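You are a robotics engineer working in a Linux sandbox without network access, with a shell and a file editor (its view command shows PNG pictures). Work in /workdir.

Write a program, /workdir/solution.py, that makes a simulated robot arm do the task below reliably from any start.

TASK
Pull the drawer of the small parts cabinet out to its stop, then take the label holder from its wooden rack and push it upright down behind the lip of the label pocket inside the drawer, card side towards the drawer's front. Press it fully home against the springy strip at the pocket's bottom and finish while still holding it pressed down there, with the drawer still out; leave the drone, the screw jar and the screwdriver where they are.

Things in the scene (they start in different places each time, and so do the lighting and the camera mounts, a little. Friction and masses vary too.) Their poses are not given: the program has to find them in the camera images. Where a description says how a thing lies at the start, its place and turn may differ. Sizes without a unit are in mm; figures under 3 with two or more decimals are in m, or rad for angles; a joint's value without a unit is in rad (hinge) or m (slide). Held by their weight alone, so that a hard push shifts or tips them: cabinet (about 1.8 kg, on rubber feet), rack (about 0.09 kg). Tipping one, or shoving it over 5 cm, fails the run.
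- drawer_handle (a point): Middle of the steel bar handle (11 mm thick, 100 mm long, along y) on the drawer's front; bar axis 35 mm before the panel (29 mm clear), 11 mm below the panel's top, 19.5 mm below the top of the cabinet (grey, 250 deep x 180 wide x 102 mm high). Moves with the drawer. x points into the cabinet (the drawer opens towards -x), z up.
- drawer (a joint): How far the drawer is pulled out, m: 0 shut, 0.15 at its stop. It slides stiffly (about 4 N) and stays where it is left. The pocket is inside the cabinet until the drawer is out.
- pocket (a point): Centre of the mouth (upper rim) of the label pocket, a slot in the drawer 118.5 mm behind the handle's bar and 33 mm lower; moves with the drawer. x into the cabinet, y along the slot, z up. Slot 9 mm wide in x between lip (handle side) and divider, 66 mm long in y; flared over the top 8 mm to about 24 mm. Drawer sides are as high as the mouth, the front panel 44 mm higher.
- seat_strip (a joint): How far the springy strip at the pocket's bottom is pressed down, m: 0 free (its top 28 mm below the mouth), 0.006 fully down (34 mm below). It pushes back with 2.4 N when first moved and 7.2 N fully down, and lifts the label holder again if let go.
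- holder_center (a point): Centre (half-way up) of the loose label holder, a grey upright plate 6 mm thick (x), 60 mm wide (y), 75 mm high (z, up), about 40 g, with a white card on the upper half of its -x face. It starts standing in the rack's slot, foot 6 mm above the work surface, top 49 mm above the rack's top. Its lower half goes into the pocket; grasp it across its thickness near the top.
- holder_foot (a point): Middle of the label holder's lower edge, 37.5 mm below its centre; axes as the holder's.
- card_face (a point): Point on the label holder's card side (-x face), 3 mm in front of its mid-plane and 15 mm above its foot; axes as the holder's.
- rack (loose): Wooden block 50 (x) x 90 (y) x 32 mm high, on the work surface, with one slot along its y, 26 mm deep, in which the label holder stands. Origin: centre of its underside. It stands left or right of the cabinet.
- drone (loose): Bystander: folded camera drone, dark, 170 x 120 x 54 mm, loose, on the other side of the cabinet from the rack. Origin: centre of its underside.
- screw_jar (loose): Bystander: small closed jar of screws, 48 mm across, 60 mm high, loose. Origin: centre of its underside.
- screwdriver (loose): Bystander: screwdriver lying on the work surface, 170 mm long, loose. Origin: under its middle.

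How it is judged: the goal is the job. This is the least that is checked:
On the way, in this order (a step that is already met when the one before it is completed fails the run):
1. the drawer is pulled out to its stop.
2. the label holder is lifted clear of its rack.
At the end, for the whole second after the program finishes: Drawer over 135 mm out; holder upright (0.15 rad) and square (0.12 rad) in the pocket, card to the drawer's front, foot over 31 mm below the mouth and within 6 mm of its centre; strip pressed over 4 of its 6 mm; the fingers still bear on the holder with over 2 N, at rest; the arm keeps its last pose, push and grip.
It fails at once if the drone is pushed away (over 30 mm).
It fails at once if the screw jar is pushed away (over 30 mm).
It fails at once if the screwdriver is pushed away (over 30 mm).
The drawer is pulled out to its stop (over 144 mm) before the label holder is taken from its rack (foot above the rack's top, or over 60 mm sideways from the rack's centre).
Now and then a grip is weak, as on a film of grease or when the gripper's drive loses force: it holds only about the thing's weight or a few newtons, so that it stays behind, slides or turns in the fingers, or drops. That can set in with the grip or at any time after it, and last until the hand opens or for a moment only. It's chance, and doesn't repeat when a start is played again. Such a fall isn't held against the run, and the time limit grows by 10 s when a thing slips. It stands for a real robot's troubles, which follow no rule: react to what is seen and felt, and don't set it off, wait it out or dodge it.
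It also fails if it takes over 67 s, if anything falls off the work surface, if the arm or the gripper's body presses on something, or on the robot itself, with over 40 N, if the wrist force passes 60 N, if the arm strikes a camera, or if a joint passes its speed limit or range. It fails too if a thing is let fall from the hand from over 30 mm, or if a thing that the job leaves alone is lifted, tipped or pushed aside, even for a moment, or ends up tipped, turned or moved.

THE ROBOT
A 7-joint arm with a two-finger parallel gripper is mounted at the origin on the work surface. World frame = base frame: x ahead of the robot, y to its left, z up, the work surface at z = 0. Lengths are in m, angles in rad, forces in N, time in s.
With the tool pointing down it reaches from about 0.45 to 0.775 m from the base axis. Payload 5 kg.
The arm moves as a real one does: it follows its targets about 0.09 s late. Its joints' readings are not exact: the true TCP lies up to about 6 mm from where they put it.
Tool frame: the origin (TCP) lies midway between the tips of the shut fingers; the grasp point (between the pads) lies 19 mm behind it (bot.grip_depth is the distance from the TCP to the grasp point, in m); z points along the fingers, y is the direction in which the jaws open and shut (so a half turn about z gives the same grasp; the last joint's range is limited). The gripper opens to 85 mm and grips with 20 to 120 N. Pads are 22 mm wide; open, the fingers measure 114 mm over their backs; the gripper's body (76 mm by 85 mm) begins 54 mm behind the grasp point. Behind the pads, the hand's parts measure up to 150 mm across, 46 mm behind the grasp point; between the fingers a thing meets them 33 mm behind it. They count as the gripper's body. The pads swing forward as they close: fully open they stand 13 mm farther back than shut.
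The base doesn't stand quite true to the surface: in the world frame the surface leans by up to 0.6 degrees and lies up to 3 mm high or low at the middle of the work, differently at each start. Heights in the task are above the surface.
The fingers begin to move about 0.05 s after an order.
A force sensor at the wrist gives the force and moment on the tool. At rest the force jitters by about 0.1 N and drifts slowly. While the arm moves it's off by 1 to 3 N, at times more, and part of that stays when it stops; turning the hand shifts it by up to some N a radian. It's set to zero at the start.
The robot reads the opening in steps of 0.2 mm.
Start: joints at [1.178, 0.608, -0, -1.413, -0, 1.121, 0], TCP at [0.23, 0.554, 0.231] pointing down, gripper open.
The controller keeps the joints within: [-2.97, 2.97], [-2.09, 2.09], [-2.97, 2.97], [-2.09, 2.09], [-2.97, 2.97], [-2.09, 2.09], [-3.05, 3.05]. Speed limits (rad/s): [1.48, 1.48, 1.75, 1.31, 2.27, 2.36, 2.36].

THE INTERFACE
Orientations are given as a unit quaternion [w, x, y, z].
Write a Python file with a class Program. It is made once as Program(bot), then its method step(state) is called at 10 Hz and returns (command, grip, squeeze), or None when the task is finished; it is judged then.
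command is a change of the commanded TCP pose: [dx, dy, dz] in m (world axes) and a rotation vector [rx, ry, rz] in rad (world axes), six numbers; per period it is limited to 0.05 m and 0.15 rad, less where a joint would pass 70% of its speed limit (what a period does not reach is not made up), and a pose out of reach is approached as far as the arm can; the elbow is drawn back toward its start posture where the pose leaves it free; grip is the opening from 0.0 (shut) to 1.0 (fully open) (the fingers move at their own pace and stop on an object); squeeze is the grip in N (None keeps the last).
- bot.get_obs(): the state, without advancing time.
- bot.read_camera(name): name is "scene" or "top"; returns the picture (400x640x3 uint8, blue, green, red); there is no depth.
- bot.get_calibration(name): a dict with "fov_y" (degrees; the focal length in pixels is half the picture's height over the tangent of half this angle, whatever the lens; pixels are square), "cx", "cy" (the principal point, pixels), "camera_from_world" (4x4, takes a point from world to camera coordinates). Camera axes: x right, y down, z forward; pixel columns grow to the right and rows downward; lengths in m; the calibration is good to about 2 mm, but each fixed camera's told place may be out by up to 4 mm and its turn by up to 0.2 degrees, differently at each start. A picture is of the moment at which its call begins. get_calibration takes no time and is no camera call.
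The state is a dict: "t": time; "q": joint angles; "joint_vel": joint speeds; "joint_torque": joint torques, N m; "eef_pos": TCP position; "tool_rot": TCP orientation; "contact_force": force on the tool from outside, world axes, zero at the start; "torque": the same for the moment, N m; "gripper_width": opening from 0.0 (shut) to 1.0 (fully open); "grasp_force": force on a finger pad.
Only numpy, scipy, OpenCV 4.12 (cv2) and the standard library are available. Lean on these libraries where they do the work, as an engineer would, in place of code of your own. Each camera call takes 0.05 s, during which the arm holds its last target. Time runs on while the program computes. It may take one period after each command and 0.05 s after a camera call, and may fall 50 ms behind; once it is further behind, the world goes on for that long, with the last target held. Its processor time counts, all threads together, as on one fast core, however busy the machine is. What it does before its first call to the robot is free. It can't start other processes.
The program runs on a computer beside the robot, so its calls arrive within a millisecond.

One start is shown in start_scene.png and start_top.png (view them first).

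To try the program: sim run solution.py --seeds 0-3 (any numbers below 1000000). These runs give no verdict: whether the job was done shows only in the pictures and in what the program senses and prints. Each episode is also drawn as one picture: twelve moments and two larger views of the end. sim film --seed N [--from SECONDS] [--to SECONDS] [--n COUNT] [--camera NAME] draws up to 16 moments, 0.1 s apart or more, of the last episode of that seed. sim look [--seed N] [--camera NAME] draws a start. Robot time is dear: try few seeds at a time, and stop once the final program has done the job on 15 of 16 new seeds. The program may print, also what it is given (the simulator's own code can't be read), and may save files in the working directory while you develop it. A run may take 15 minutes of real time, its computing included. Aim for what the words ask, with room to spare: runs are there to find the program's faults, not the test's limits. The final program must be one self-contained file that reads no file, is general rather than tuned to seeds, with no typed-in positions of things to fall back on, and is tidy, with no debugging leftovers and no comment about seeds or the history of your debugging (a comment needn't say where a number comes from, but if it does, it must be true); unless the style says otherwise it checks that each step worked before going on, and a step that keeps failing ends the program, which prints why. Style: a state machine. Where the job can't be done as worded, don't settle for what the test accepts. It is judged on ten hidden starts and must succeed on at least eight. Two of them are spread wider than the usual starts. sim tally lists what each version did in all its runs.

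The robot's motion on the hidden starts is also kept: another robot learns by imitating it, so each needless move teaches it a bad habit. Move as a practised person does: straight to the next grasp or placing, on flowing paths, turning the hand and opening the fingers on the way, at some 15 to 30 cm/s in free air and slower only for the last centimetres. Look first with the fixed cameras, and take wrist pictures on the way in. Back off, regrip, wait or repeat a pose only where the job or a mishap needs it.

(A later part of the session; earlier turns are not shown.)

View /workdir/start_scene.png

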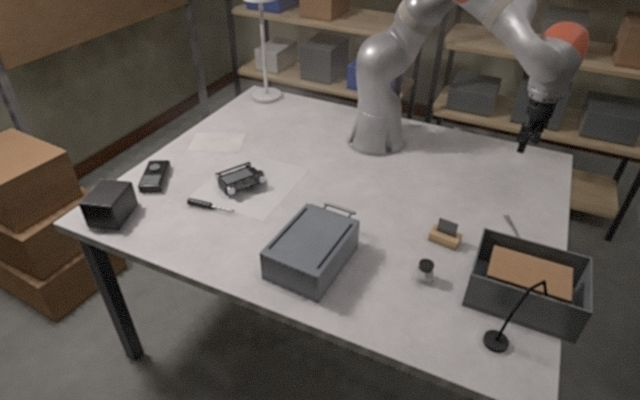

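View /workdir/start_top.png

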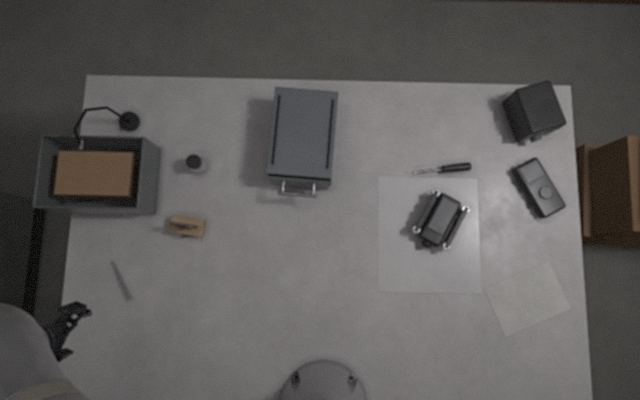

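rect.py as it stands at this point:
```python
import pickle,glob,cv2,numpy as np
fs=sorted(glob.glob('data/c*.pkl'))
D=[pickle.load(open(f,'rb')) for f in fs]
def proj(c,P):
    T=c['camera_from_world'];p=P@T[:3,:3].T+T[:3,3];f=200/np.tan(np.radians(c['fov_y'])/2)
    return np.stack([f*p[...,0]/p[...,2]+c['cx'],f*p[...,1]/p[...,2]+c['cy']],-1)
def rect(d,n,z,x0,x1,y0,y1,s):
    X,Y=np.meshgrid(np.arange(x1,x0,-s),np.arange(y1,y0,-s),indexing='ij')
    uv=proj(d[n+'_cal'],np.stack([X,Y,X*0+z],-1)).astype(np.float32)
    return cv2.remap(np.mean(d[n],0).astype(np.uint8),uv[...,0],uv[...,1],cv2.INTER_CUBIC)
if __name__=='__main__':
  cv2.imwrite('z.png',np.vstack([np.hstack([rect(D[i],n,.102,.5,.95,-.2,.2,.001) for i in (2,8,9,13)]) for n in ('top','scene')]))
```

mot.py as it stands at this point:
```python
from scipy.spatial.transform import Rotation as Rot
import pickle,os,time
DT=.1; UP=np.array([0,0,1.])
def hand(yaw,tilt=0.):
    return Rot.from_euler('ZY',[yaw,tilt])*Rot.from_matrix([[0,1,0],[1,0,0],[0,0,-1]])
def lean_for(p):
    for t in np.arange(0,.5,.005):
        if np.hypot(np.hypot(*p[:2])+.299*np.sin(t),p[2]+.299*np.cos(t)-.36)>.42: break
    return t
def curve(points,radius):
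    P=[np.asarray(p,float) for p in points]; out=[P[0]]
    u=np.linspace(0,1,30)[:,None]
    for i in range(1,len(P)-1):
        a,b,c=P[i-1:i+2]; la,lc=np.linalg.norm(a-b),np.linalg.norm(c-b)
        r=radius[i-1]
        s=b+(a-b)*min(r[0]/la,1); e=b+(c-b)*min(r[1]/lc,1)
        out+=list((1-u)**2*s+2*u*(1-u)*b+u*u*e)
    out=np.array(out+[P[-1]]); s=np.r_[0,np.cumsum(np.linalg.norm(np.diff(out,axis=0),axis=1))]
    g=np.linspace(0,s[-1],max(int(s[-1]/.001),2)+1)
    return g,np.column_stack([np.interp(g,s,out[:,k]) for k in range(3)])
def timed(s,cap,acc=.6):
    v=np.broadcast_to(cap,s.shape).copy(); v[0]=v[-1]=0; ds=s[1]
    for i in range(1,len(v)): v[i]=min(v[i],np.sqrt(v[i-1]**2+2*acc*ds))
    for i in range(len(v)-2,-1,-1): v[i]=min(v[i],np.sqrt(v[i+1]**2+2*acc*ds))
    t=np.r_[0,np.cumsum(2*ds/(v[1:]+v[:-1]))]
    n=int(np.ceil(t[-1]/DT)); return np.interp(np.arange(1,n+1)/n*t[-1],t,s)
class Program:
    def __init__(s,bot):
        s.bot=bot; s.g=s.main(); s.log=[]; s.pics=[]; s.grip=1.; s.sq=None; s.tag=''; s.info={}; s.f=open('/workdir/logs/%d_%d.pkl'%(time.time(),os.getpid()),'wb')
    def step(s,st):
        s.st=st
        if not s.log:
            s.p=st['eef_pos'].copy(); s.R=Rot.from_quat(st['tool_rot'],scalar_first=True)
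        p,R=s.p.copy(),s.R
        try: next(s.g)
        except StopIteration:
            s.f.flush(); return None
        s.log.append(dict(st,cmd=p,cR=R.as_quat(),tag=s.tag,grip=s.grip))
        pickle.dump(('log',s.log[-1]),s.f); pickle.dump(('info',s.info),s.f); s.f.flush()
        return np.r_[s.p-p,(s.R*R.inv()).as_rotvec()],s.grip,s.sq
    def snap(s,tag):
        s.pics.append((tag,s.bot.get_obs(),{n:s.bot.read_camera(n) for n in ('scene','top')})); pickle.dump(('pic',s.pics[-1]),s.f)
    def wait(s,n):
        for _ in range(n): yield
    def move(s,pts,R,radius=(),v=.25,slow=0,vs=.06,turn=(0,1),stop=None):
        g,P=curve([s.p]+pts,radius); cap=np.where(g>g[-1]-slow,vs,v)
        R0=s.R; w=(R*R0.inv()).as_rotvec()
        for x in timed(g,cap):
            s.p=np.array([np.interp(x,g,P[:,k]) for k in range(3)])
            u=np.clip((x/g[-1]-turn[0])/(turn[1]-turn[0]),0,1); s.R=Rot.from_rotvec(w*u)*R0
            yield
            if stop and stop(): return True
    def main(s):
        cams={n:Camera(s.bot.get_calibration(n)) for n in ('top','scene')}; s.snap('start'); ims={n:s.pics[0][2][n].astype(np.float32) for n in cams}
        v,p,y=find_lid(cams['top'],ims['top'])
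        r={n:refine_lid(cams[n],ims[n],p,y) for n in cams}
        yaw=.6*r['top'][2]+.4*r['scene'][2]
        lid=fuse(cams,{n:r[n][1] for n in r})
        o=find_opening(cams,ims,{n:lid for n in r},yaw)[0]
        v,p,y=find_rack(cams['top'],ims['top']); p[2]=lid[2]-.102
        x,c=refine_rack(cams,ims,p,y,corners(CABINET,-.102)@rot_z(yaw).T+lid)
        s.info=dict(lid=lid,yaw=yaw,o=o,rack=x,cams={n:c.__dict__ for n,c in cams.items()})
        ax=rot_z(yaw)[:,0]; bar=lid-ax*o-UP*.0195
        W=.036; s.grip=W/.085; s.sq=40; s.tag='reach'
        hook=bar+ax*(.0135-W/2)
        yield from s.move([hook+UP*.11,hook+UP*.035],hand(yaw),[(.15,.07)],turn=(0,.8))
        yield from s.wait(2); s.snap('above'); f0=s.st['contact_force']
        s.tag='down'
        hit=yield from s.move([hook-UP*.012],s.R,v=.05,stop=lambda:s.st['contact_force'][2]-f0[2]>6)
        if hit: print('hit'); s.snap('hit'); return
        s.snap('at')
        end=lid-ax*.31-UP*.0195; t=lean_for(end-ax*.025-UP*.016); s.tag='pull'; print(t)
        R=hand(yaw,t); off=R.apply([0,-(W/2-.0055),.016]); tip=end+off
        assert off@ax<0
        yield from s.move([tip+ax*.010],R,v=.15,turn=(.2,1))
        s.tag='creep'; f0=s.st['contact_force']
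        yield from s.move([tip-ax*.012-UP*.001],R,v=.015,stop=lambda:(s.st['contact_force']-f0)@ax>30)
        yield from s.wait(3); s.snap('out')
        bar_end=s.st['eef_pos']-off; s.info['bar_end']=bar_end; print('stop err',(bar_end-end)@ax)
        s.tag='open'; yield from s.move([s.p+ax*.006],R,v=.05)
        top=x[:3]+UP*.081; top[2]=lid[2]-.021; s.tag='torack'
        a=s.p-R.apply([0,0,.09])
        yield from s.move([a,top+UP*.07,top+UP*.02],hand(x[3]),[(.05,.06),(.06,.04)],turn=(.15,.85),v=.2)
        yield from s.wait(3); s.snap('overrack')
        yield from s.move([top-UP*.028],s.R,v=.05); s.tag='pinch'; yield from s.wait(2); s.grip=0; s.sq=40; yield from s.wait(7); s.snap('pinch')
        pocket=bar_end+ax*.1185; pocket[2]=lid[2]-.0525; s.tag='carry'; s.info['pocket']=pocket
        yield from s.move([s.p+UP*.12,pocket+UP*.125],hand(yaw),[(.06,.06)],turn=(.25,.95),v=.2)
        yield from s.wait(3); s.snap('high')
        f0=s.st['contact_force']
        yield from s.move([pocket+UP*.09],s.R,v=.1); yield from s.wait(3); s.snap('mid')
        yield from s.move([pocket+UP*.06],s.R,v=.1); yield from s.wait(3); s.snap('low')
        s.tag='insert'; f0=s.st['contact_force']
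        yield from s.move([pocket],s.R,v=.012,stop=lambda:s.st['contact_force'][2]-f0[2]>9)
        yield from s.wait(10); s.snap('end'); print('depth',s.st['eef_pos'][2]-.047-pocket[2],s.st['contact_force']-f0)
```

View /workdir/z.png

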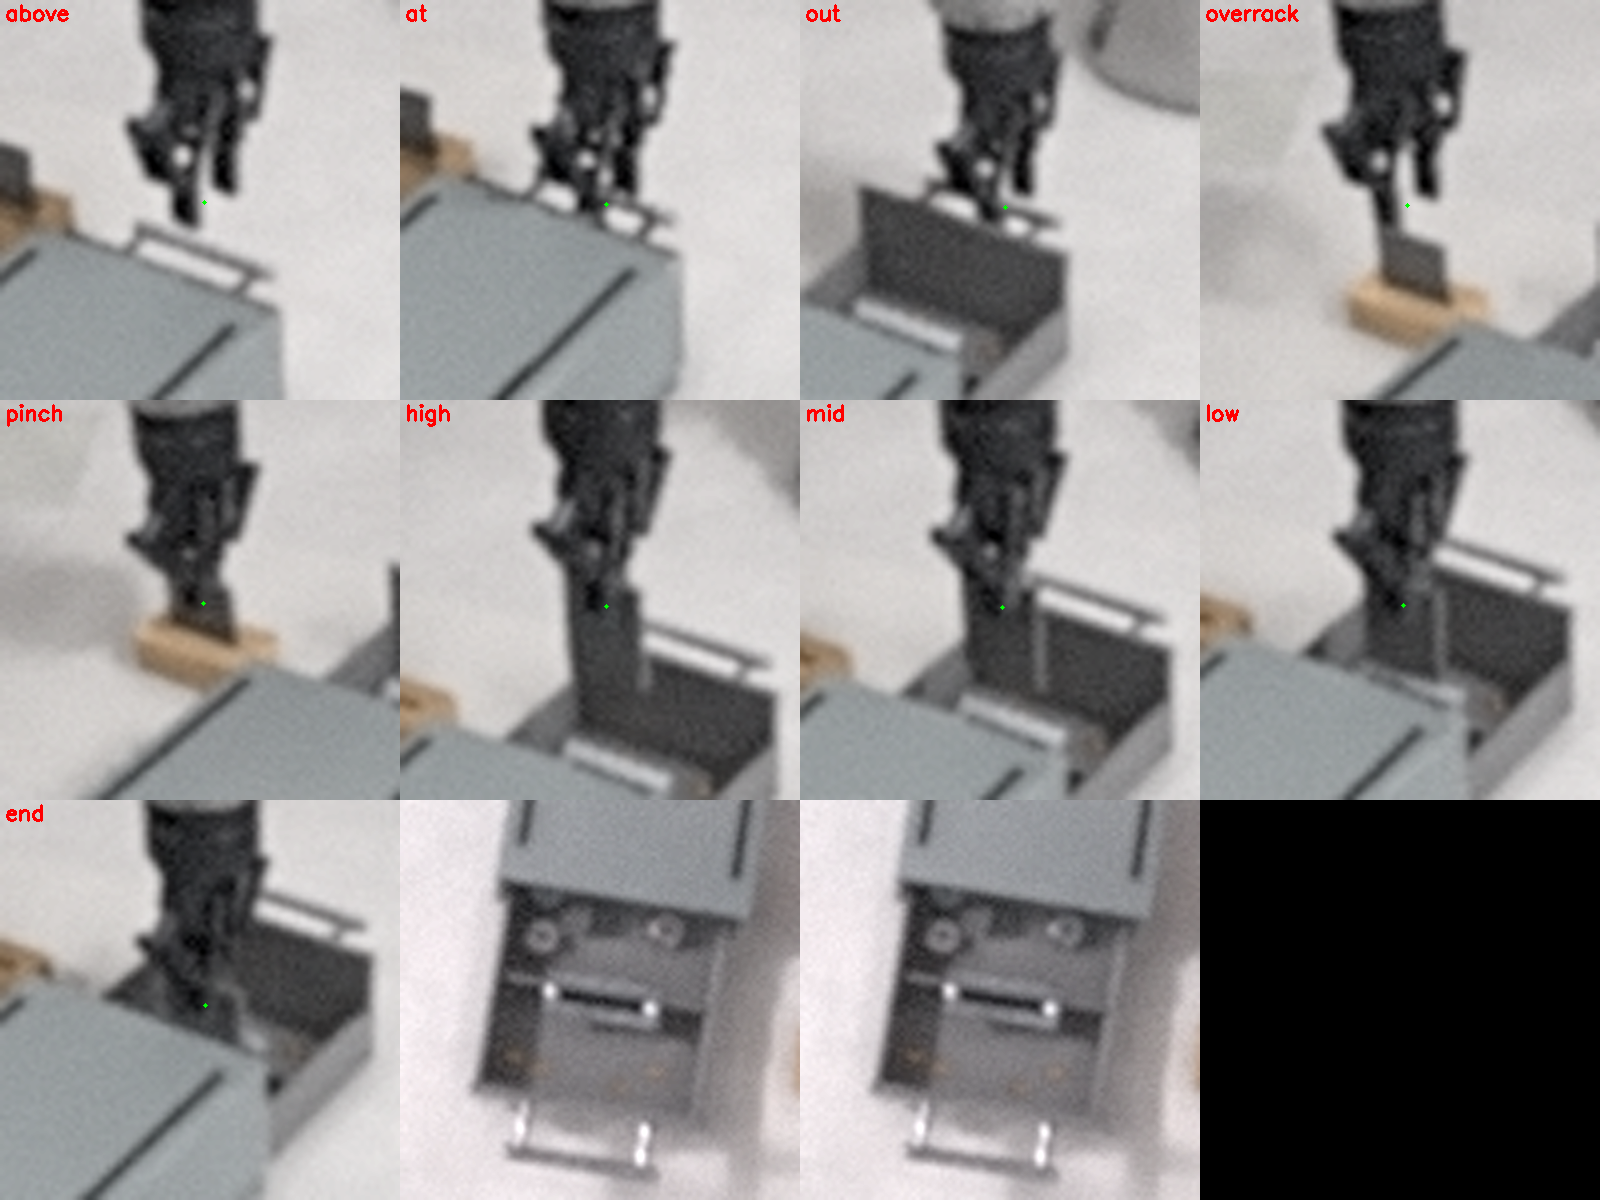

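```bash
cd /workdir; cat > solution.py <<'EOF'
"""Open the cabinet's drawer, then seat the label holder in the pocket inside it.

The two fixed cameras give the poses of the cabinet, its handle and the rack.
The rest goes by feel: the drawer's stop, the pocket's flare and the strip.
Lengths are in m, angles in rad, forces in N.
"""
import cv2
import numpy as np
from scipy.ndimage import gaussian_filter1d
from scipy.optimize import least_squares
from scipy.spatial.transform import Rotation
from scipy.special import ndtr

cv2.setNumThreads(1)

# The things.
CABINET = np.array([0.250, 0.180, 0.102])
STRIPE_LENGTH, STRIPE_WIDTH, STRIPE_Y = 0.200, 0.006, 0.075  # dark pair on the lid
BAR_SHUT = 0.160            # from the lid's centre to the bar, drawer shut
BAR_BELOW_LID = 0.0195
BAR_RADIUS = 0.0055
DRAWER_TRAVEL = 0.150
POCKET_BEHIND_BAR, POCKET_BELOW_BAR = 0.1185, 0.033
STRIP_DEPTH, SEAT_DEPTH = 0.028, 0.034
RACK = np.array([0.050, 0.090, 0.032])
HOLDER = np.array([0.006, 0.060, 0.075])
HOLDER_TOP = 0.081          # above the surface, while it stands in the rack

# The robot.
PERIOD = 0.1
MAX_OPENING = 0.085
SHOULDER_HEIGHT, UPPER_ARM, FOREARM, WRIST_TO_TCP = 0.36, 0.42, 0.40, 0.299
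MIN_WRIST_REACH = 0.418     # shoulder to wrist, the elbow just short of its limit
SENSOR_TO_TCP = 0.21

# The motion.
FREE_SPEED, PULL_SPEED, ACCELERATION = 0.28, 0.16, 0.7
TURN_RATE, ELBOW_RATE = 1.1, 0.75
OPENING = 0.036
HOOK_GAP = 0.008            # from the bar to the rear pad, on the way down
HOOK_DEPTH = 0.012          # finger tips below the bar's axis
PINCH_DEPTH = 0.030         # finger tips below the holder's top
FOOT_BELOW_TCP = HOLDER[2] - PINCH_DEPTH
SQUEEZE = 40.0
PRESS_FORCE = 10.0
MAX_TRIES = 4

UP = np.array([0.0, 0.0, 1.0])


class Failure(Exception):
    """The job cannot go on."""


def rot_z(angle):
    c, s = np.cos(angle), np.sin(angle)
    return np.array([[c, -s, 0], [s, c, 0], [0, 0, 1.0]])


def corners(size, bottom=0.0):
    """Corners of an upright box centred on the z axis."""
    unit = [[x, y, z] for x in (-0.5, 0.5) for y in (-0.5, 0.5) for z in (0, 1)]
    return np.array(unit) * size + UP * bottom


# ---------------------------------------------------------------- seeing

class Camera:
    """A fixed pinhole camera and its latest picture."""

    def __init__(self, bot, name):
        calibration = bot.get_calibration(name)
        pose = np.asarray(calibration["camera_from_world"])
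        self.bot, self.name = bot, name
        self.axes = pose[:3, :3]
        self.centre = -self.axes.T @ pose[:3, 3]
        self.focal = 200 / np.tan(np.radians(calibration["fov_y"]) / 2)
        self.principal = np.array([calibration["cx"], calibration["cy"]])
        self.grey = self.warmth = None

    def snap(self):
        picture = self.bot.read_camera(self.name).astype(np.float32)
        self.grey = cv2.cvtColor(picture, cv2.COLOR_BGR2GRAY)
        self.warmth = (picture[..., 2] - picture[..., 0]) / (self.grey + 10)

    def project(self, points):
        local = (points - self.centre) @ self.axes.T
        return self.focal * local[..., :2] / local[..., 2:] + self.principal

    def on_plane(self, pixels, height):
        rays = np.column_stack([(pixels - self.principal) / self.focal, np.ones(len(pixels))]) @ self.axes
        return self.centre + rays * (height - self.centre[2]) / rays[:, 2:]

    def plan(self, image, origin, yaw, xs, ys):
        """The image resampled on a level grid: rows along x, columns along y."""
        x, y = np.meshgrid(xs, ys, indexing="ij")
        uv = self.project(np.stack([x, y, 0 * x], -1) @ rot_z(yaw).T + origin).astype(np.float32)
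        return cv2.remap(image, uv[..., 0], uv[..., 1], cv2.INTER_LINEAR, borderMode=cv2.BORDER_REPLICATE)

    def pixels_round(self, points, margin):
        uv = self.project(points)
        low = np.clip(np.floor(uv.min(0) - margin), 0, [638, 398]).astype(int)
        high = np.clip(np.ceil(uv.max(0) + margin), low + 1, [639, 399]).astype(int)
        return np.mgrid[low[0]:high[0] + 1, low[1]:high[1] + 1].reshape(2, -1).T

    def cover(self, pixels, points, blur):
        """How far each pixel is covered (0 to 1) by the convex body with these corners."""
        uv = self.project(points)
        hull = uv[cv2.convexHull(uv.astype(np.float32), returnPoints=False)[:, 0]]
        edges = np.roll(hull, -1, 0) - hull
        normals = edges[:, ::-1] * [-1, 1] / np.linalg.norm(edges, axis=1)[:, None]
        return ndtr((pixels @ normals.T - (hull * normals).sum(1)).min(1) / blur)


def band(value, width, blur):
    return ndtr((width / 2 - value) / blur) - ndtr((-width / 2 - value) / blur)


def unexplained(columns, values):
    """What is left of the values after the best linear mix of the columns."""
    basis = np.column_stack(columns)
    return values - basis @ np.linalg.lstsq(basis, values, rcond=None)[0]


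def lid_pattern(x, y, blur=0.003):
    return -band(x, STRIPE_LENGTH, blur) * band(abs(y) - STRIPE_Y, STRIPE_WIDTH, blur)


def rack_pattern(x, y, blur=0.003):
    return band(x, RACK[0], blur) * band(y, RACK[1], blur) - band(x, 0.010, blur) * band(y, HOLDER[1], blur)


def search(view, xs, ys, pattern, radius, yaws):
    """Best (score, x, y, yaw) of a pattern in a plan view."""
    half = int(radius / (xs[1] - xs[0]))
    x, y = np.mgrid[-half:half + 1, -half:half + 1] * (xs[1] - xs[0])
    found = []
    for yaw in yaws:
        c, s = np.cos(yaw), np.sin(yaw)
        template = pattern(c * x + s * y, c * y - s * x).astype(np.float32)
        _, score, _, (j, i) = cv2.minMaxLoc(cv2.matchTemplate(view, template, cv2.TM_CCOEFF_NORMED))
        found.append((score, xs[i + half], ys[j + half], yaw))
    return max(found)


def thin_dark_lines(view):
    return -np.minimum(cv2.morphologyEx(np.log(view + 5), cv2.MORPH_BLACKHAT, np.ones((5, 5))), 0.5)


def fit_lid(camera, centre, yaw):
    """Refine the lid's pose on its stripes. Returns the fit's quality (0 to 1), centre and yaw."""
    pixels = camera.pixels_round(corners(CABINET * [1, 1, 0]) @ rot_z(yaw).T + centre, 4)
    points = camera.on_plane(pixels, centre[2])
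    for _ in range(2):
        local = (points - centre) @ rot_z(yaw)
        near = (abs(local[:, 0]) < 0.115) & (abs(abs(local[:, 1]) - 0.0715) < 0.0115)
        local, values = local[near], camera.grey[pixels[near, 1], pixels[near, 0]]
        shading = [np.ones(len(local)), local[:, 0], local[:, 1]]

        def residual(p):
            moved = (local - [p[0], p[1], 0]) @ rot_z(p[2])
            stripes = lid_pattern(moved[:, 0], moved[:, 1])
            return unexplained([stripes, stripes * np.sign(local[:, 1])] + shading, values)

        fit = least_squares(residual, np.zeros(3), x_scale=[0.001, 0.001, 0.01], max_nfev=10, ftol=1e-4)
        centre, yaw = centre + rot_z(yaw) @ [fit.x[0], fit.x[1], 0], yaw + fit.x[2]
    return 1 - fit.fun.var() / values.var(), centre, yaw


def find_lid_near(camera, centre, yaw):
    xs = ys = np.arange(-0.168, 0.168, 0.004)
    view = thin_dark_lines(camera.plan(camera.grey, centre, yaw, xs, ys))
    _, x, y, _ = search(view, xs, ys, lid_pattern, 0.12, [0.0])
    return fit_lid(camera, centre + rot_z(yaw) @ [x, y, 0], yaw)


def find_cabinet(cameras):
    """The lid's centre and yaw. Also shifts the cameras' told places so that they agree on it."""
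    top = cameras[0]
    xs, ys = np.arange(0.35, 1.05, 0.004), np.arange(-0.42, 0.42, 0.004)
    view = thin_dark_lines(top.plan(top.grey, UP * CABINET[2], 0, xs, ys))
    _, x, y, yaw = search(view, xs, ys, lid_pattern, 0.136, np.radians(np.arange(-40, 41, 2.5)))
    fits = [find_lid_near(camera, np.array([x, y, CABINET[2]]), yaw) for camera in cameras]
    sightings = [(camera, *fit[1:]) for camera, fit in zip(cameras, fits) if fit[0] > 0.6]
    if not sightings:
        raise Failure("the cabinet was not found")

    # The point nearest to all lines of sight and to the lid's nominal height.
    across = []
    for camera, seen, _ in sightings:
        sight = (seen - camera.centre) / np.linalg.norm(seen - camera.centre)
        across.append(np.eye(3) - np.outer(sight, sight))
    level = 1.5 * np.outer(UP, UP)
    centre = np.linalg.solve(sum(across) + level,
                             sum(a @ s[1] for a, s in zip(across, sightings)) + level @ UP * CABINET[2])
    for a, (camera, seen, _) in zip(across, sightings):
        camera.centre = camera.centre + a @ (centre - seen)
    return centre, np.mean([s[2] for s in sightings])


def find_drawer_travel(cameras, lid, yaw):
    """How far the drawer is out: the bar is the line that ends short of the drawer's sides."""
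    travels, ys = np.arange(-0.02, 0.18, 0.001), np.arange(-0.076, 0.077, 0.002)
    evidence = np.zeros(len(travels))
    for camera in cameras:
        view = np.log(camera.plan(camera.grey, lid - UP * BAR_BELOW_LID, yaw, -BAR_SHUT - travels, ys) + 5)
        ridge = gaussian_filter1d(view - view.mean(), 3.5, axis=0, order=2)
        middle, left, right = (abs(ridge[:, part].mean(1)) for part in (abs(ys) < 0.028, ys > 0.06, ys < -0.06))
        evidence += gaussian_filter1d(np.maximum(middle - np.maximum(left, right), 0), 3)
    return travels, evidence


def fit_rack(cameras, origin, yaw, cabinet):
    """Refine the pose of the rack, with the holder in it, on their outlines."""
    block, plate = corners(RACK), corners([*HOLDER[:2], HOLDER_TOP - RACK[2]], RACK[2])
    views = []
    for camera in cameras:
        pixels = camera.pixels_round(np.vstack([block, plate]) @ rot_z(yaw).T + origin, 6)
        pixels = pixels[camera.cover(pixels, cabinet, 2.0) < 0.1]
        if len(pixels) < 100:
            continue
        u, v = pixels.T
        # Brightness counts only above the block, clear of its shadow, and only in the oblique view.
        high = (v < camera.project(origin + UP * RACK[2])[1] - 3) & (camera.name == "scene")
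        light = camera.grey[v, u][high] ** 2
        views.append((camera, pixels, camera.warmth[v, u] / 0.03, high, light / (0.1 * light.max(initial=1))))

    def residual(p):
        turn, parts = rot_z(p[3]), [[(p[2] - origin[2]) / 0.001]]
        for camera, pixels, warmth, high, light in views:
            holder = camera.cover(pixels, plate @ turn.T + p[:3], 1.0)
            wood = camera.cover(pixels, block @ turn.T + p[:3], 1.2) * (1 - holder)
            layers = [np.ones(len(pixels)), holder, wood]
            parts.append(unexplained(layers, warmth))
            if high.any():
                parts.append(unexplained([layer[high] for layer in layers], light))
        return np.concatenate(parts)

    fit = least_squares(residual, [*origin, yaw], x_scale=[0.001, 0.001, 0.001, 0.02],
                        loss="soft_l1", max_nfev=15, ftol=1e-4)
    return fit.x[:3], fit.x[3]


def find_rack(cameras, lid, lid_yaw):
    """The rack's origin and yaw, taking the card to face the robot's side."""
    top, surface = cameras[0], lid[2] - CABINET[2]
    xs, ys = np.arange(0.15, 0.85, 0.003), np.arange(-0.6, 0.6, 0.003)
    view = top.plan(cv2.GaussianBlur(top.warmth, (0, 0), 0.8), UP * (surface + RACK[2]), 0, xs, ys)
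    view = np.clip(view - np.median(view), -0.05, 0.3)
    score, x, y, yaw = search(view, xs, ys, rack_pattern, 0.075, np.radians(np.arange(-90, 90, 10)))
    if score < 0.6:
        raise Failure("the rack was not found")
    cabinet = corners(CABINET, -CABINET[2]) @ rot_z(lid_yaw).T + lid
    return fit_rack(cameras, np.array([x, y, surface]), yaw, cabinet)


# ---------------------------------------------------------------- moving

def hand_down(yaw):
    """The hand pointing down, its jaws moving along the heading yaw."""
    return Rotation.from_matrix(rot_z(yaw) @ [[0, 1, 0], [1, 0, 0], [0, 0, -1]])


def lean(position):
    """The least tilt of the wrist away from the base that brings a near point within reach."""
    radius, height = np.hypot(*position[:2]), position[2] - SHOULDER_HEIGHT
    distance = np.hypot(radius, height)
    cosine = (MIN_WRIST_REACH ** 2 - distance ** 2 - WRIST_TO_TCP ** 2) / (2 * distance * WRIST_TO_TCP)
    angle = max(0.0, np.arctan2(radius, height) - np.arccos(np.clip(cosine, -1, 1)))
    return Rotation.from_rotvec(angle * np.cross(UP, position) / radius)


def elbow_angle(points):
    reach = np.linalg.norm(points + UP * (WRIST_TO_TCP - SHOULDER_HEIGHT), axis=1)
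    reach = np.clip(reach, MIN_WRIST_REACH, UPPER_ARM + FOREARM - 0.005)
    return np.arccos((reach ** 2 - UPPER_ARM ** 2 - FOREARM ** 2) / (2 * UPPER_ARM * FOREARM))


def rounded(points, blends):
    """Evenly spaced points along a polyline whose corners are cut by parabolas, and their distances."""
    path, u = [points[0]], np.linspace(0, 1, 30)[:, None]
    for before, corner, after, blend in zip(points, points[1:], points[2:], blends):
        start, end = (corner + (p - corner) * min(blend / (np.linalg.norm(p - corner) + 1e-9), share)
                      for p, share in ((path[-1], 1.0), (after, 1.0 if after is points[-1] else 0.5)))
        path.extend((1 - u) ** 2 * start + 2 * u * (1 - u) * corner + u ** 2 * end)
    path = np.array(path + [points[-1]])
    along = np.r_[0, np.cumsum(np.linalg.norm(np.diff(path, axis=0), axis=1) + 1e-9)]
    even = np.linspace(0, along[-1], max(int(along[-1] / 0.0005), 20))
    return np.column_stack([np.interp(even, along, column) for column in path.T]), even


def schedule(along, limit, first, last):
    """The distance reached after each period, within the speed limits and the acceleration."""
    energy = np.r_[first, limit[1:-1], last] ** 2
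    gain = 2 * ACCELERATION * along
    energy = np.minimum.accumulate(energy - gain) + gain
    energy = np.minimum.accumulate((energy + gain)[::-1])[::-1] - gain
    speed = np.sqrt(np.maximum(energy, 1e-10))
    times = np.r_[0, np.cumsum(2 * np.diff(along) / (speed[1:] + speed[:-1]))]
    return np.interp(np.linspace(0, times[-1], int(np.ceil(times[-1] / PERIOD)) + 1)[1:], times, along)


# ---------------------------------------------------------------- the job

class Program:
    """A state machine. Each state is a generator: it yields once per control period,
    having set the targets, and returns the next state (None when the job is done)."""

    def __init__(self, bot):
        self.cameras = [Camera(bot, "top"), Camera(bot, "scene")]
        self.obs = bot.get_obs()
        self.position = np.array(self.obs["eef_pos"])
        self.attitude = Rotation.from_quat(self.obs["tool_rot"], scalar_first=True)
        self.sent = self.position, self.attitude
        self.speed = 0.0
        self.opening = MAX_OPENING
        self.entries = {}
        self.enter(self.look)

    def enter(self, state):
        self.state = state
        self.entries[state] = self.entries.get(state, 0) + 1
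        if self.entries[state] > MAX_TRIES:
            raise Failure(f"gave up after {MAX_TRIES} tries")
        self.running = state()

    def step(self, obs):
        self.obs = obs
        try:
            while True:
                try:
                    next(self.running)
                    break
                except StopIteration as finished:
                    if finished.value is None:
                        print("Done: the holder is pressed home.")
                        return None
                    self.enter(finished.value)
        except Failure as reason:
            print(f"Failed in state '{self.state.__name__}': {reason}")
            return None
        position, rotation = self.position, lean(self.position) * self.attitude
        shift, turn = position - self.sent[0], rotation * self.sent[1].inv()
        self.sent, self.speed = (position, rotation), np.linalg.norm(shift) / PERIOD
        return np.r_[shift, turn.as_rotvec()], self.opening / MAX_OPENING, SQUEEZE

    # ------------------------------------------------------------ helpers

    @property
    def tcp(self):
        return np.array(self.obs["eef_pos"])

    @property
    def force(self):
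        return np.array(self.obs["contact_force"])

    @property
    def width(self):
        return self.obs["gripper_width"] * MAX_OPENING

    @property
    def inward(self):
        """The cabinet's x axis."""
        return rot_z(self.yaw)[:, 0]

    def holding(self):
        return 0.0025 < self.width < 0.010

    def jaws_along(self, yaw):
        return hand_down(yaw + self.half_turn)

    def bar_at(self, travel):
        return self.lid - self.inward * (BAR_SHUT + travel) - UP * BAR_BELOW_LID + self.offset

    def wait(self, periods):
        for _ in range(periods):
            yield

    def move(self, points, blends=(), attitude=None, turn=(0.0, 1.0), speed=FREE_SPEED,
             slow_start=(0.0, 0.0), slow_end=(0.0, 0.0), end_speed=0.0, until=None):
        """Follow a rounded path, turning to the attitude over the given share of it.
        slow_start and slow_end are (length, speed). Returns True if until() cut it short."""
        path, along = rounded([self.position, *points], blends)
        start = self.attitude
        swing = np.zeros(3) if attitude is None else (attitude * start.inv()).as_rotvec()
        share = np.clip((along / along[-1] - turn[0]) / (turn[1] - turn[0]), 0, 1)
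        share = (share + share ** 2 * (3 - 2 * share)) / 2
        limit = np.minimum.reduce([
            np.where(along < slow_start[0], slow_start[1], speed),
            np.where(along > along[-1] - slow_end[0], slow_end[1], speed),
            TURN_RATE / (np.linalg.norm(swing) * np.gradient(share, along) + 1e-9),
            ELBOW_RATE / (abs(np.gradient(elbow_angle(path), along)) + 1e-9)])
        for distance in schedule(along, limit, min(self.speed, limit[0]), end_speed):
            self.position = np.array([np.interp(distance, along, column) for column in path.T])
            self.attitude = Rotation.from_rotvec(swing * np.interp(distance, along, share)) * start
            yield
            if until and until():
                return True
        return False

    def nudge(self, shift):
        self.position = self.position + shift
        yield

    # ------------------------------------------------------------ states

    def look(self):
        """Find the cabinet, its handle and the rack."""
        for camera in self.cameras:
            camera.snap()
        self.lid, self.yaw = find_cabinet(self.cameras)
        travels, evidence = find_drawer_travel(self.cameras, self.lid, self.yaw)
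        self.travel = max(0.0, travels[np.argmax(evidence * (abs(travels - 0.045) < 0.05))])
        self.rack, self.rack_yaw = find_rack(self.cameras, self.lid, self.yaw)
        self.offset = np.zeros(3)   # from the cameras' world to the arm's
        # The last joint's range decides which way round the hand is used.
        last_joint = np.arctan2(self.rack[1], self.rack[0]) - np.pi / 2 - self.rack_yaw
        self.half_turn = np.pi if last_joint < -2.9 else 0.0
        yield from self.wait(0)
        return self.hook

    def hook(self):
        """Lower the rear finger into the gap between the bar and the drawer's front."""
        self.opening = OPENING
        over = self.bar_at(self.travel) + self.inward * (BAR_RADIUS + HOOK_GAP - OPENING / 2)
        if np.linalg.norm((over - self.position)[:2]) > 0.03:
            yield from self.move([np.r_[self.position[:2], max(self.position[2], over[2] + 0.09)],
                                  over + UP * 0.10, over + UP * 0.022], [0.05, 0.075],
                                 self.jaws_along(self.yaw), turn=(0.0, 0.88), end_speed=0.05)
        else:
            yield from self.move([over + UP * 0.022], speed=0.08)
        before = self.force
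        if not (yield from self.move([over - UP * HOOK_DEPTH], speed=0.045,
                                     until=lambda: self.force[2] - before[2] > 6)):
            return self.pull
        # The bar pushes the finger inward, the panel outward; failing that, the panel is the higher one.
        push = (self.force - before) @ self.inward
        on_bar = push > 0 if abs(push) > 2 else self.tcp[2] - over[2] < 0.009
        self.offset = self.offset + self.inward * (0.005 if on_bar else -0.005)
        yield from self.nudge(self.tcp + UP * 0.005 - self.position)
        return self.hook

    def pull(self):
        """Draw the bar out with the rear pad until the stop is felt.
        The hand sinks a little on the way, so that it never lifts the cabinet's weight off its feet."""
        sideways = np.cross(UP, self.inward)
        drags = []

        def drag():
            # The moment shows a force at the finger tips with less noise than the force reading does.
            return -(np.array(self.obs["torque"]) @ sideways - slack) / SENSOR_TO_TCP

        def bar_from_tcp(position):
            jaw = (lean(position) * hand_down(self.yaw)).apply([0, self.width / 2 - BAR_RADIUS, -HOOK_DEPTH])
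            return jaw @ self.inward

        def to_go():
            return (self.tcp - stop) @ self.inward + bar_from_tcp(self.tcp)

        def at_stop():
            drags.append(drag())
            return to_go() < 0.02 and len(drags) > 6 and drags[-1] > np.median(drags[4:]) + 1.3

        slack = np.array(self.obs["torque"]) @ sideways
        stop = self.bar_at(DRAWER_TRAVEL)
        end = stop - UP * (HOOK_DEPTH + 0.004)
        end = end - self.inward * bar_from_tcp(end)
        stopped = yield from self.move([end + self.inward * 0.005], speed=PULL_SPEED,
                                       slow_start=(HOOK_GAP + 0.004, 0.05), end_speed=0.02, until=at_stop)
        while not stopped and to_go() > -0.012:
            yield from self.nudge(-self.inward * 0.002)
            stopped = at_stop()
        if not stopped and np.median(drags[len(drags) // 2:]) < 1.0:
            self.felt_bar = None
        else:
            # The pad lies against the bar, which tells the arm's own reading of its place.
            self.felt_bar = self.tcp + self.inward * bar_from_tcp(self.tcp) - self.inward * 0.001 * 0
        self.dbg = (stopped, to_go(), np.round(drags, 1))
        yield from self.nudge(self.inward * 0.002)
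        return self.fetch

    def fetch(self):
        """Lift the finger out of the handle and lower the open hand over the holder."""
        self.opening = OPENING
        grasp = self.rack + UP * (HOLDER_TOP - PINCH_DEPTH) + self.offset
        clear = self.lid[2] + 0.035
        rise = (lean(self.position) * self.attitude).apply([0, 0, self.position[2] - clear])
        yield from self.move([self.position + rise + self.inward * 0.004, np.r_[grasp[:2], clear], grasp],
                             [0.04, 0.045], self.jaws_along(self.rack_yaw), turn=(0.1, 0.8),
                             slow_end=(0.02, 0.10))
        return self.pinch

    def pinch(self):
        """Close on the holder, and meanwhile see that the drawer is out and where the cabinet now stands."""
        self.opening = 0.0
        yield
        for camera in self.cameras:
            camera.snap()
        fits = [find_lid_near(camera, self.lid, self.yaw) for camera in self.cameras]
        good = [fit for fit in fits if fit[0] > 0.8]
        self.dbg2 = [(round(f[0], 2), np.round((f[1] - self.lid) * 1e3, 1), round(np.degrees(f[2] - self.yaw), 2)) for f in fits]
        if good:
            self.lid, self.yaw = np.mean([f[1] for f in good], 0), np.mean([f[2] for f in good])
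        travels, evidence = find_drawer_travel(self.cameras, self.lid, self.yaw)
        self.travel = travels[np.argmax(evidence)]
        self.dbg2.append(self.travel)
        bar = self.bar_at(DRAWER_TRAVEL)
        self.offset = self.offset + self.inward * ((self.felt_bar - bar) @ self.inward)
        for _ in range(8):
            yield
            if self.holding() and self.obs["grasp_force"] > SQUEEZE / 2:
                return self.carry
        raise Failure("no grip")

    def carry(self):
        """Lift the holder out of the rack and bring its foot to just above the pocket."""
        self.mouth = self.bar_at(DRAWER_TRAVEL) + self.inward * POCKET_BEHIND_BAR - UP * POCKET_BELOW_BAR
        clear = self.lid[2] + 0.02 + FOOT_BELOW_TCP
        lost = yield from self.move(
            [np.r_[self.position[:2], clear], np.r_[self.mouth[:2], clear], self.mouth + UP * (FOOT_BELOW_TCP + 0.008)],
            [0.07, 0.045], self.jaws_along(self.yaw), turn=(0.15, 0.85), slow_start=(0.015, 0.12),
            slow_end=(0.008, 0.06), end_speed=0.03, until=lambda: not self.holding())
        if lost:
            yield from self.wait(10)
            raise Failure("lost")
        return self.insert

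    def insert(self):
        """Lower the holder by feel: slide off the flare, compress the strip, and bear on the seat."""
        rest = self.force
        touch = None
        for _ in range(100):
            felt = self.force - rest
            push, side = felt[2], felt * [1, 1, 0]
            depth = self.mouth[2] + FOOT_BELOW_TCP - self.tcp[2]
            if push < 1.5:
                touch = None
            elif touch is None:
                touch = depth
            if depth > SEAT_DEPTH + 0.009:
                raise Failure("slipping")
            lateral = np.linalg.norm(side)
            if depth < STRIP_DEPTH - 0.01 and lateral > 1.5:
                shift = side / lateral * 0.0015 + UP * 0.0005 * (push > 6)
            elif push > PRESS_FORCE - 1:
                break
            else:
                down = 0.003 if push < 1.5 else 0.0012 if push < 5 else 0.0005
                shift = side * 0.00005 * (lateral > 1.5) - UP * down
            yield from self.nudge(shift)
        self.dbg3 = (depth, touch)
        yield from self.wait(4)
        self.dbg3 += (self.force - rest,)
        return None
EOF
cat > wrap.py <<'EOF'

import pickle as _pk, os as _os, time as _tm
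_Base = Program
class _Bot:
    def __init__(s, bot, f): s.b=bot; s.f=f; s.grip_depth=bot.grip_depth
    def get_obs(s): return s.b.get_obs()
    def get_calibration(s,n):
        c=s.b.get_calibration(n); _pk.dump(('cal',(n,c)),s.f); return c
    def read_camera(s,n):
        im=s.b.read_camera(n); _pk.dump(('pic',(n,s.b.get_obs(),im)),s.f); return im
class Program(_Base):
    def __init__(s,bot):
        s.fn='/workdir/logs/%d_%d.pkl'%(_tm.time(),_os.getpid()); s.f=open(s.fn,'wb'); s.trail=[]; s.weak=[]
        s.bot_=_Bot(bot,s.f); super().__init__(s.bot_); print(s.fn)
    def enter(s,state):
        s.trail.append('%s@%.1f'%(state.__name__,s.obs['t'])); super().enter(state)
    def step(s,obs):
        p,R=s.sent; op=s.opening
        r=super().step(obs)
        if op==0 and obs['gripper_width']<.1 and obs['grasp_force']<25: s.weak.append('%.1f:%.0f'%(obs['t'],obs['grasp_force']))
        _pk.dump(('log',dict(obs,cmd=p,cR=R.as_quat(),tag=s.state.__name__)),s.f)
        _pk.dump(('info',{k:v for k,v in s.__dict__.items() if k in('lid','yaw','rack','rack_yaw','offset','mouth','travel')}),s.f); s.f.flush()
        if r is None:
            np.set_printoptions(precision=4,suppress=True,linewidth=200)
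            print(' '.join(s.trail),'| weak',s.weak[:12])
            print('offset',getattr(s,'offset',0)*1e3, *[v for k,v in sorted(s.__dict__.items()) if k.startswith('dbg')],sep=' ')
            for n in ('top','scene'): s.bot_.read_camera(n)
            s.f.flush()
        return r
EOF
sed -i "s/        else:I=v/        elif k=='cal':P.append((k,)+v)\n        else:I=v/" ld.py
cat > t3.py <<'EOF'
import solution as S,numpy as np,time
from rect import D
np.set_printoptions(precision=1,suppress=True)
class B:
    def __init__(s,d):s.d=d
    def get_calibration(s,n):return s.d[n+'_cal']
    def read_camera(s,n):return s.d[n][0]
    def get_obs(s):return s.d['st']
o=S.search
def sr(*a):
    r=o(*a)
    if a[3] is S.rack_pattern:
        v=a[0].copy();i=np.argmin(abs(a[1]-r[1]));j=np.argmin(abs(a[2]-r[2]));v[i-25:i+25,j-25:j+25]=0;print('rack score %.2f next %.2f'%(r[0],o(v,*a[1:])[0]),end=' ')
    return r
S.search=sr
for d in D:
    p=S.Program(B(d));t=time.process_time();p.step(d['st']);print(p.lid*1e3,round(np.degrees(p.yaw),2),round(p.travel,3),p.rack*1e3,round(np.degrees(p.rack_yaw),1),round(time.process_time()-t,2))
EOF
OMP_NUM_THREADS=1 python3 t3.py
```

```text
rack score 0.93 next 0.64 [733.  -44.3 105.5] -9.97 0.022 [486.5 219.5   6.8] 6.2 0.12
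rack score 0.94 next 0.68 [707.3 118.7 101. ] 9.36 0.01 [ 347.4 -253.3    3.2] 12.3 0.11
rack score 0.89 next 0.57 [674.3   8.4 101.7] 1.61 0.0 [377.  335.5  -3.5] 43.0 0.11
rack score 0.92 next 0.57 [723.3 -76.4 102.3] -8.47 0.016 [ 482.7 -240.9   -3.3] -7.6 0.1
rack score 0.93 next 0.93 [708.3 -21.4 102.6] -4.37 0.002 [351.1 291.7   5.9] -21.0 0.11
rack score 0.88 next 0.60 [782.2  43.  104.5] -8.54 0.016 [487.2 261.9   4.9] 35.6 0.11
rack score 0.92 next 0.72 [660.3   3.7 101.1] 5.9 0.023 [404.6 206.9  -1.5] -36.1 0.11
rack score 0.92 next 0.72 [ 714.4 -118.7  102.4] 5.8 0.021 [ 504.2 -302.8    0.2] -14.7 0.11
rack score 0.92 next 0.59 [757.4  -4.  101.7] -2.41 0.029 [ 405.7 -350.3   -3.3] 23.0 0.1
rack score 0.94 next 0.53 [680.1 -55.9 104.2] -5.71 0.007 [ 426.9 -411.5   -1.2] 18.6 0.1
rack score 0.92 next 0.60 [726.7 -85.9 101.6] -9.65 0.0 [457.1 172.9  -3.5] 37.6 0.1
rack score 0.92 next 0.68 [663.8 101.5 102. ] -6.83 0.003 [ 545.9 -259.6    0.3] 16.0 0.1
rack score 0.93 next 0.56 [696.7 -84.6 101.4] -7.24 0.015 [469.2 285.    0.7] -1.9 0.1
rack score 0.88 next 0.64 [745.6 -70.2 103.5] -4.89 0.0 [533.2 362.4   3.7] 30.3 0.1
rack score 0.93 next 0.65 [699.6  70.1 101.9] 7.47 0.012 [ 544.8 -168.4   -1.6] 22.8 0.1
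rack score 0.93 next 0.63 [717.4 -44.  101.2] -9.4 0.016 [390.4 282.1  -1.1] -18.1 0.11
```

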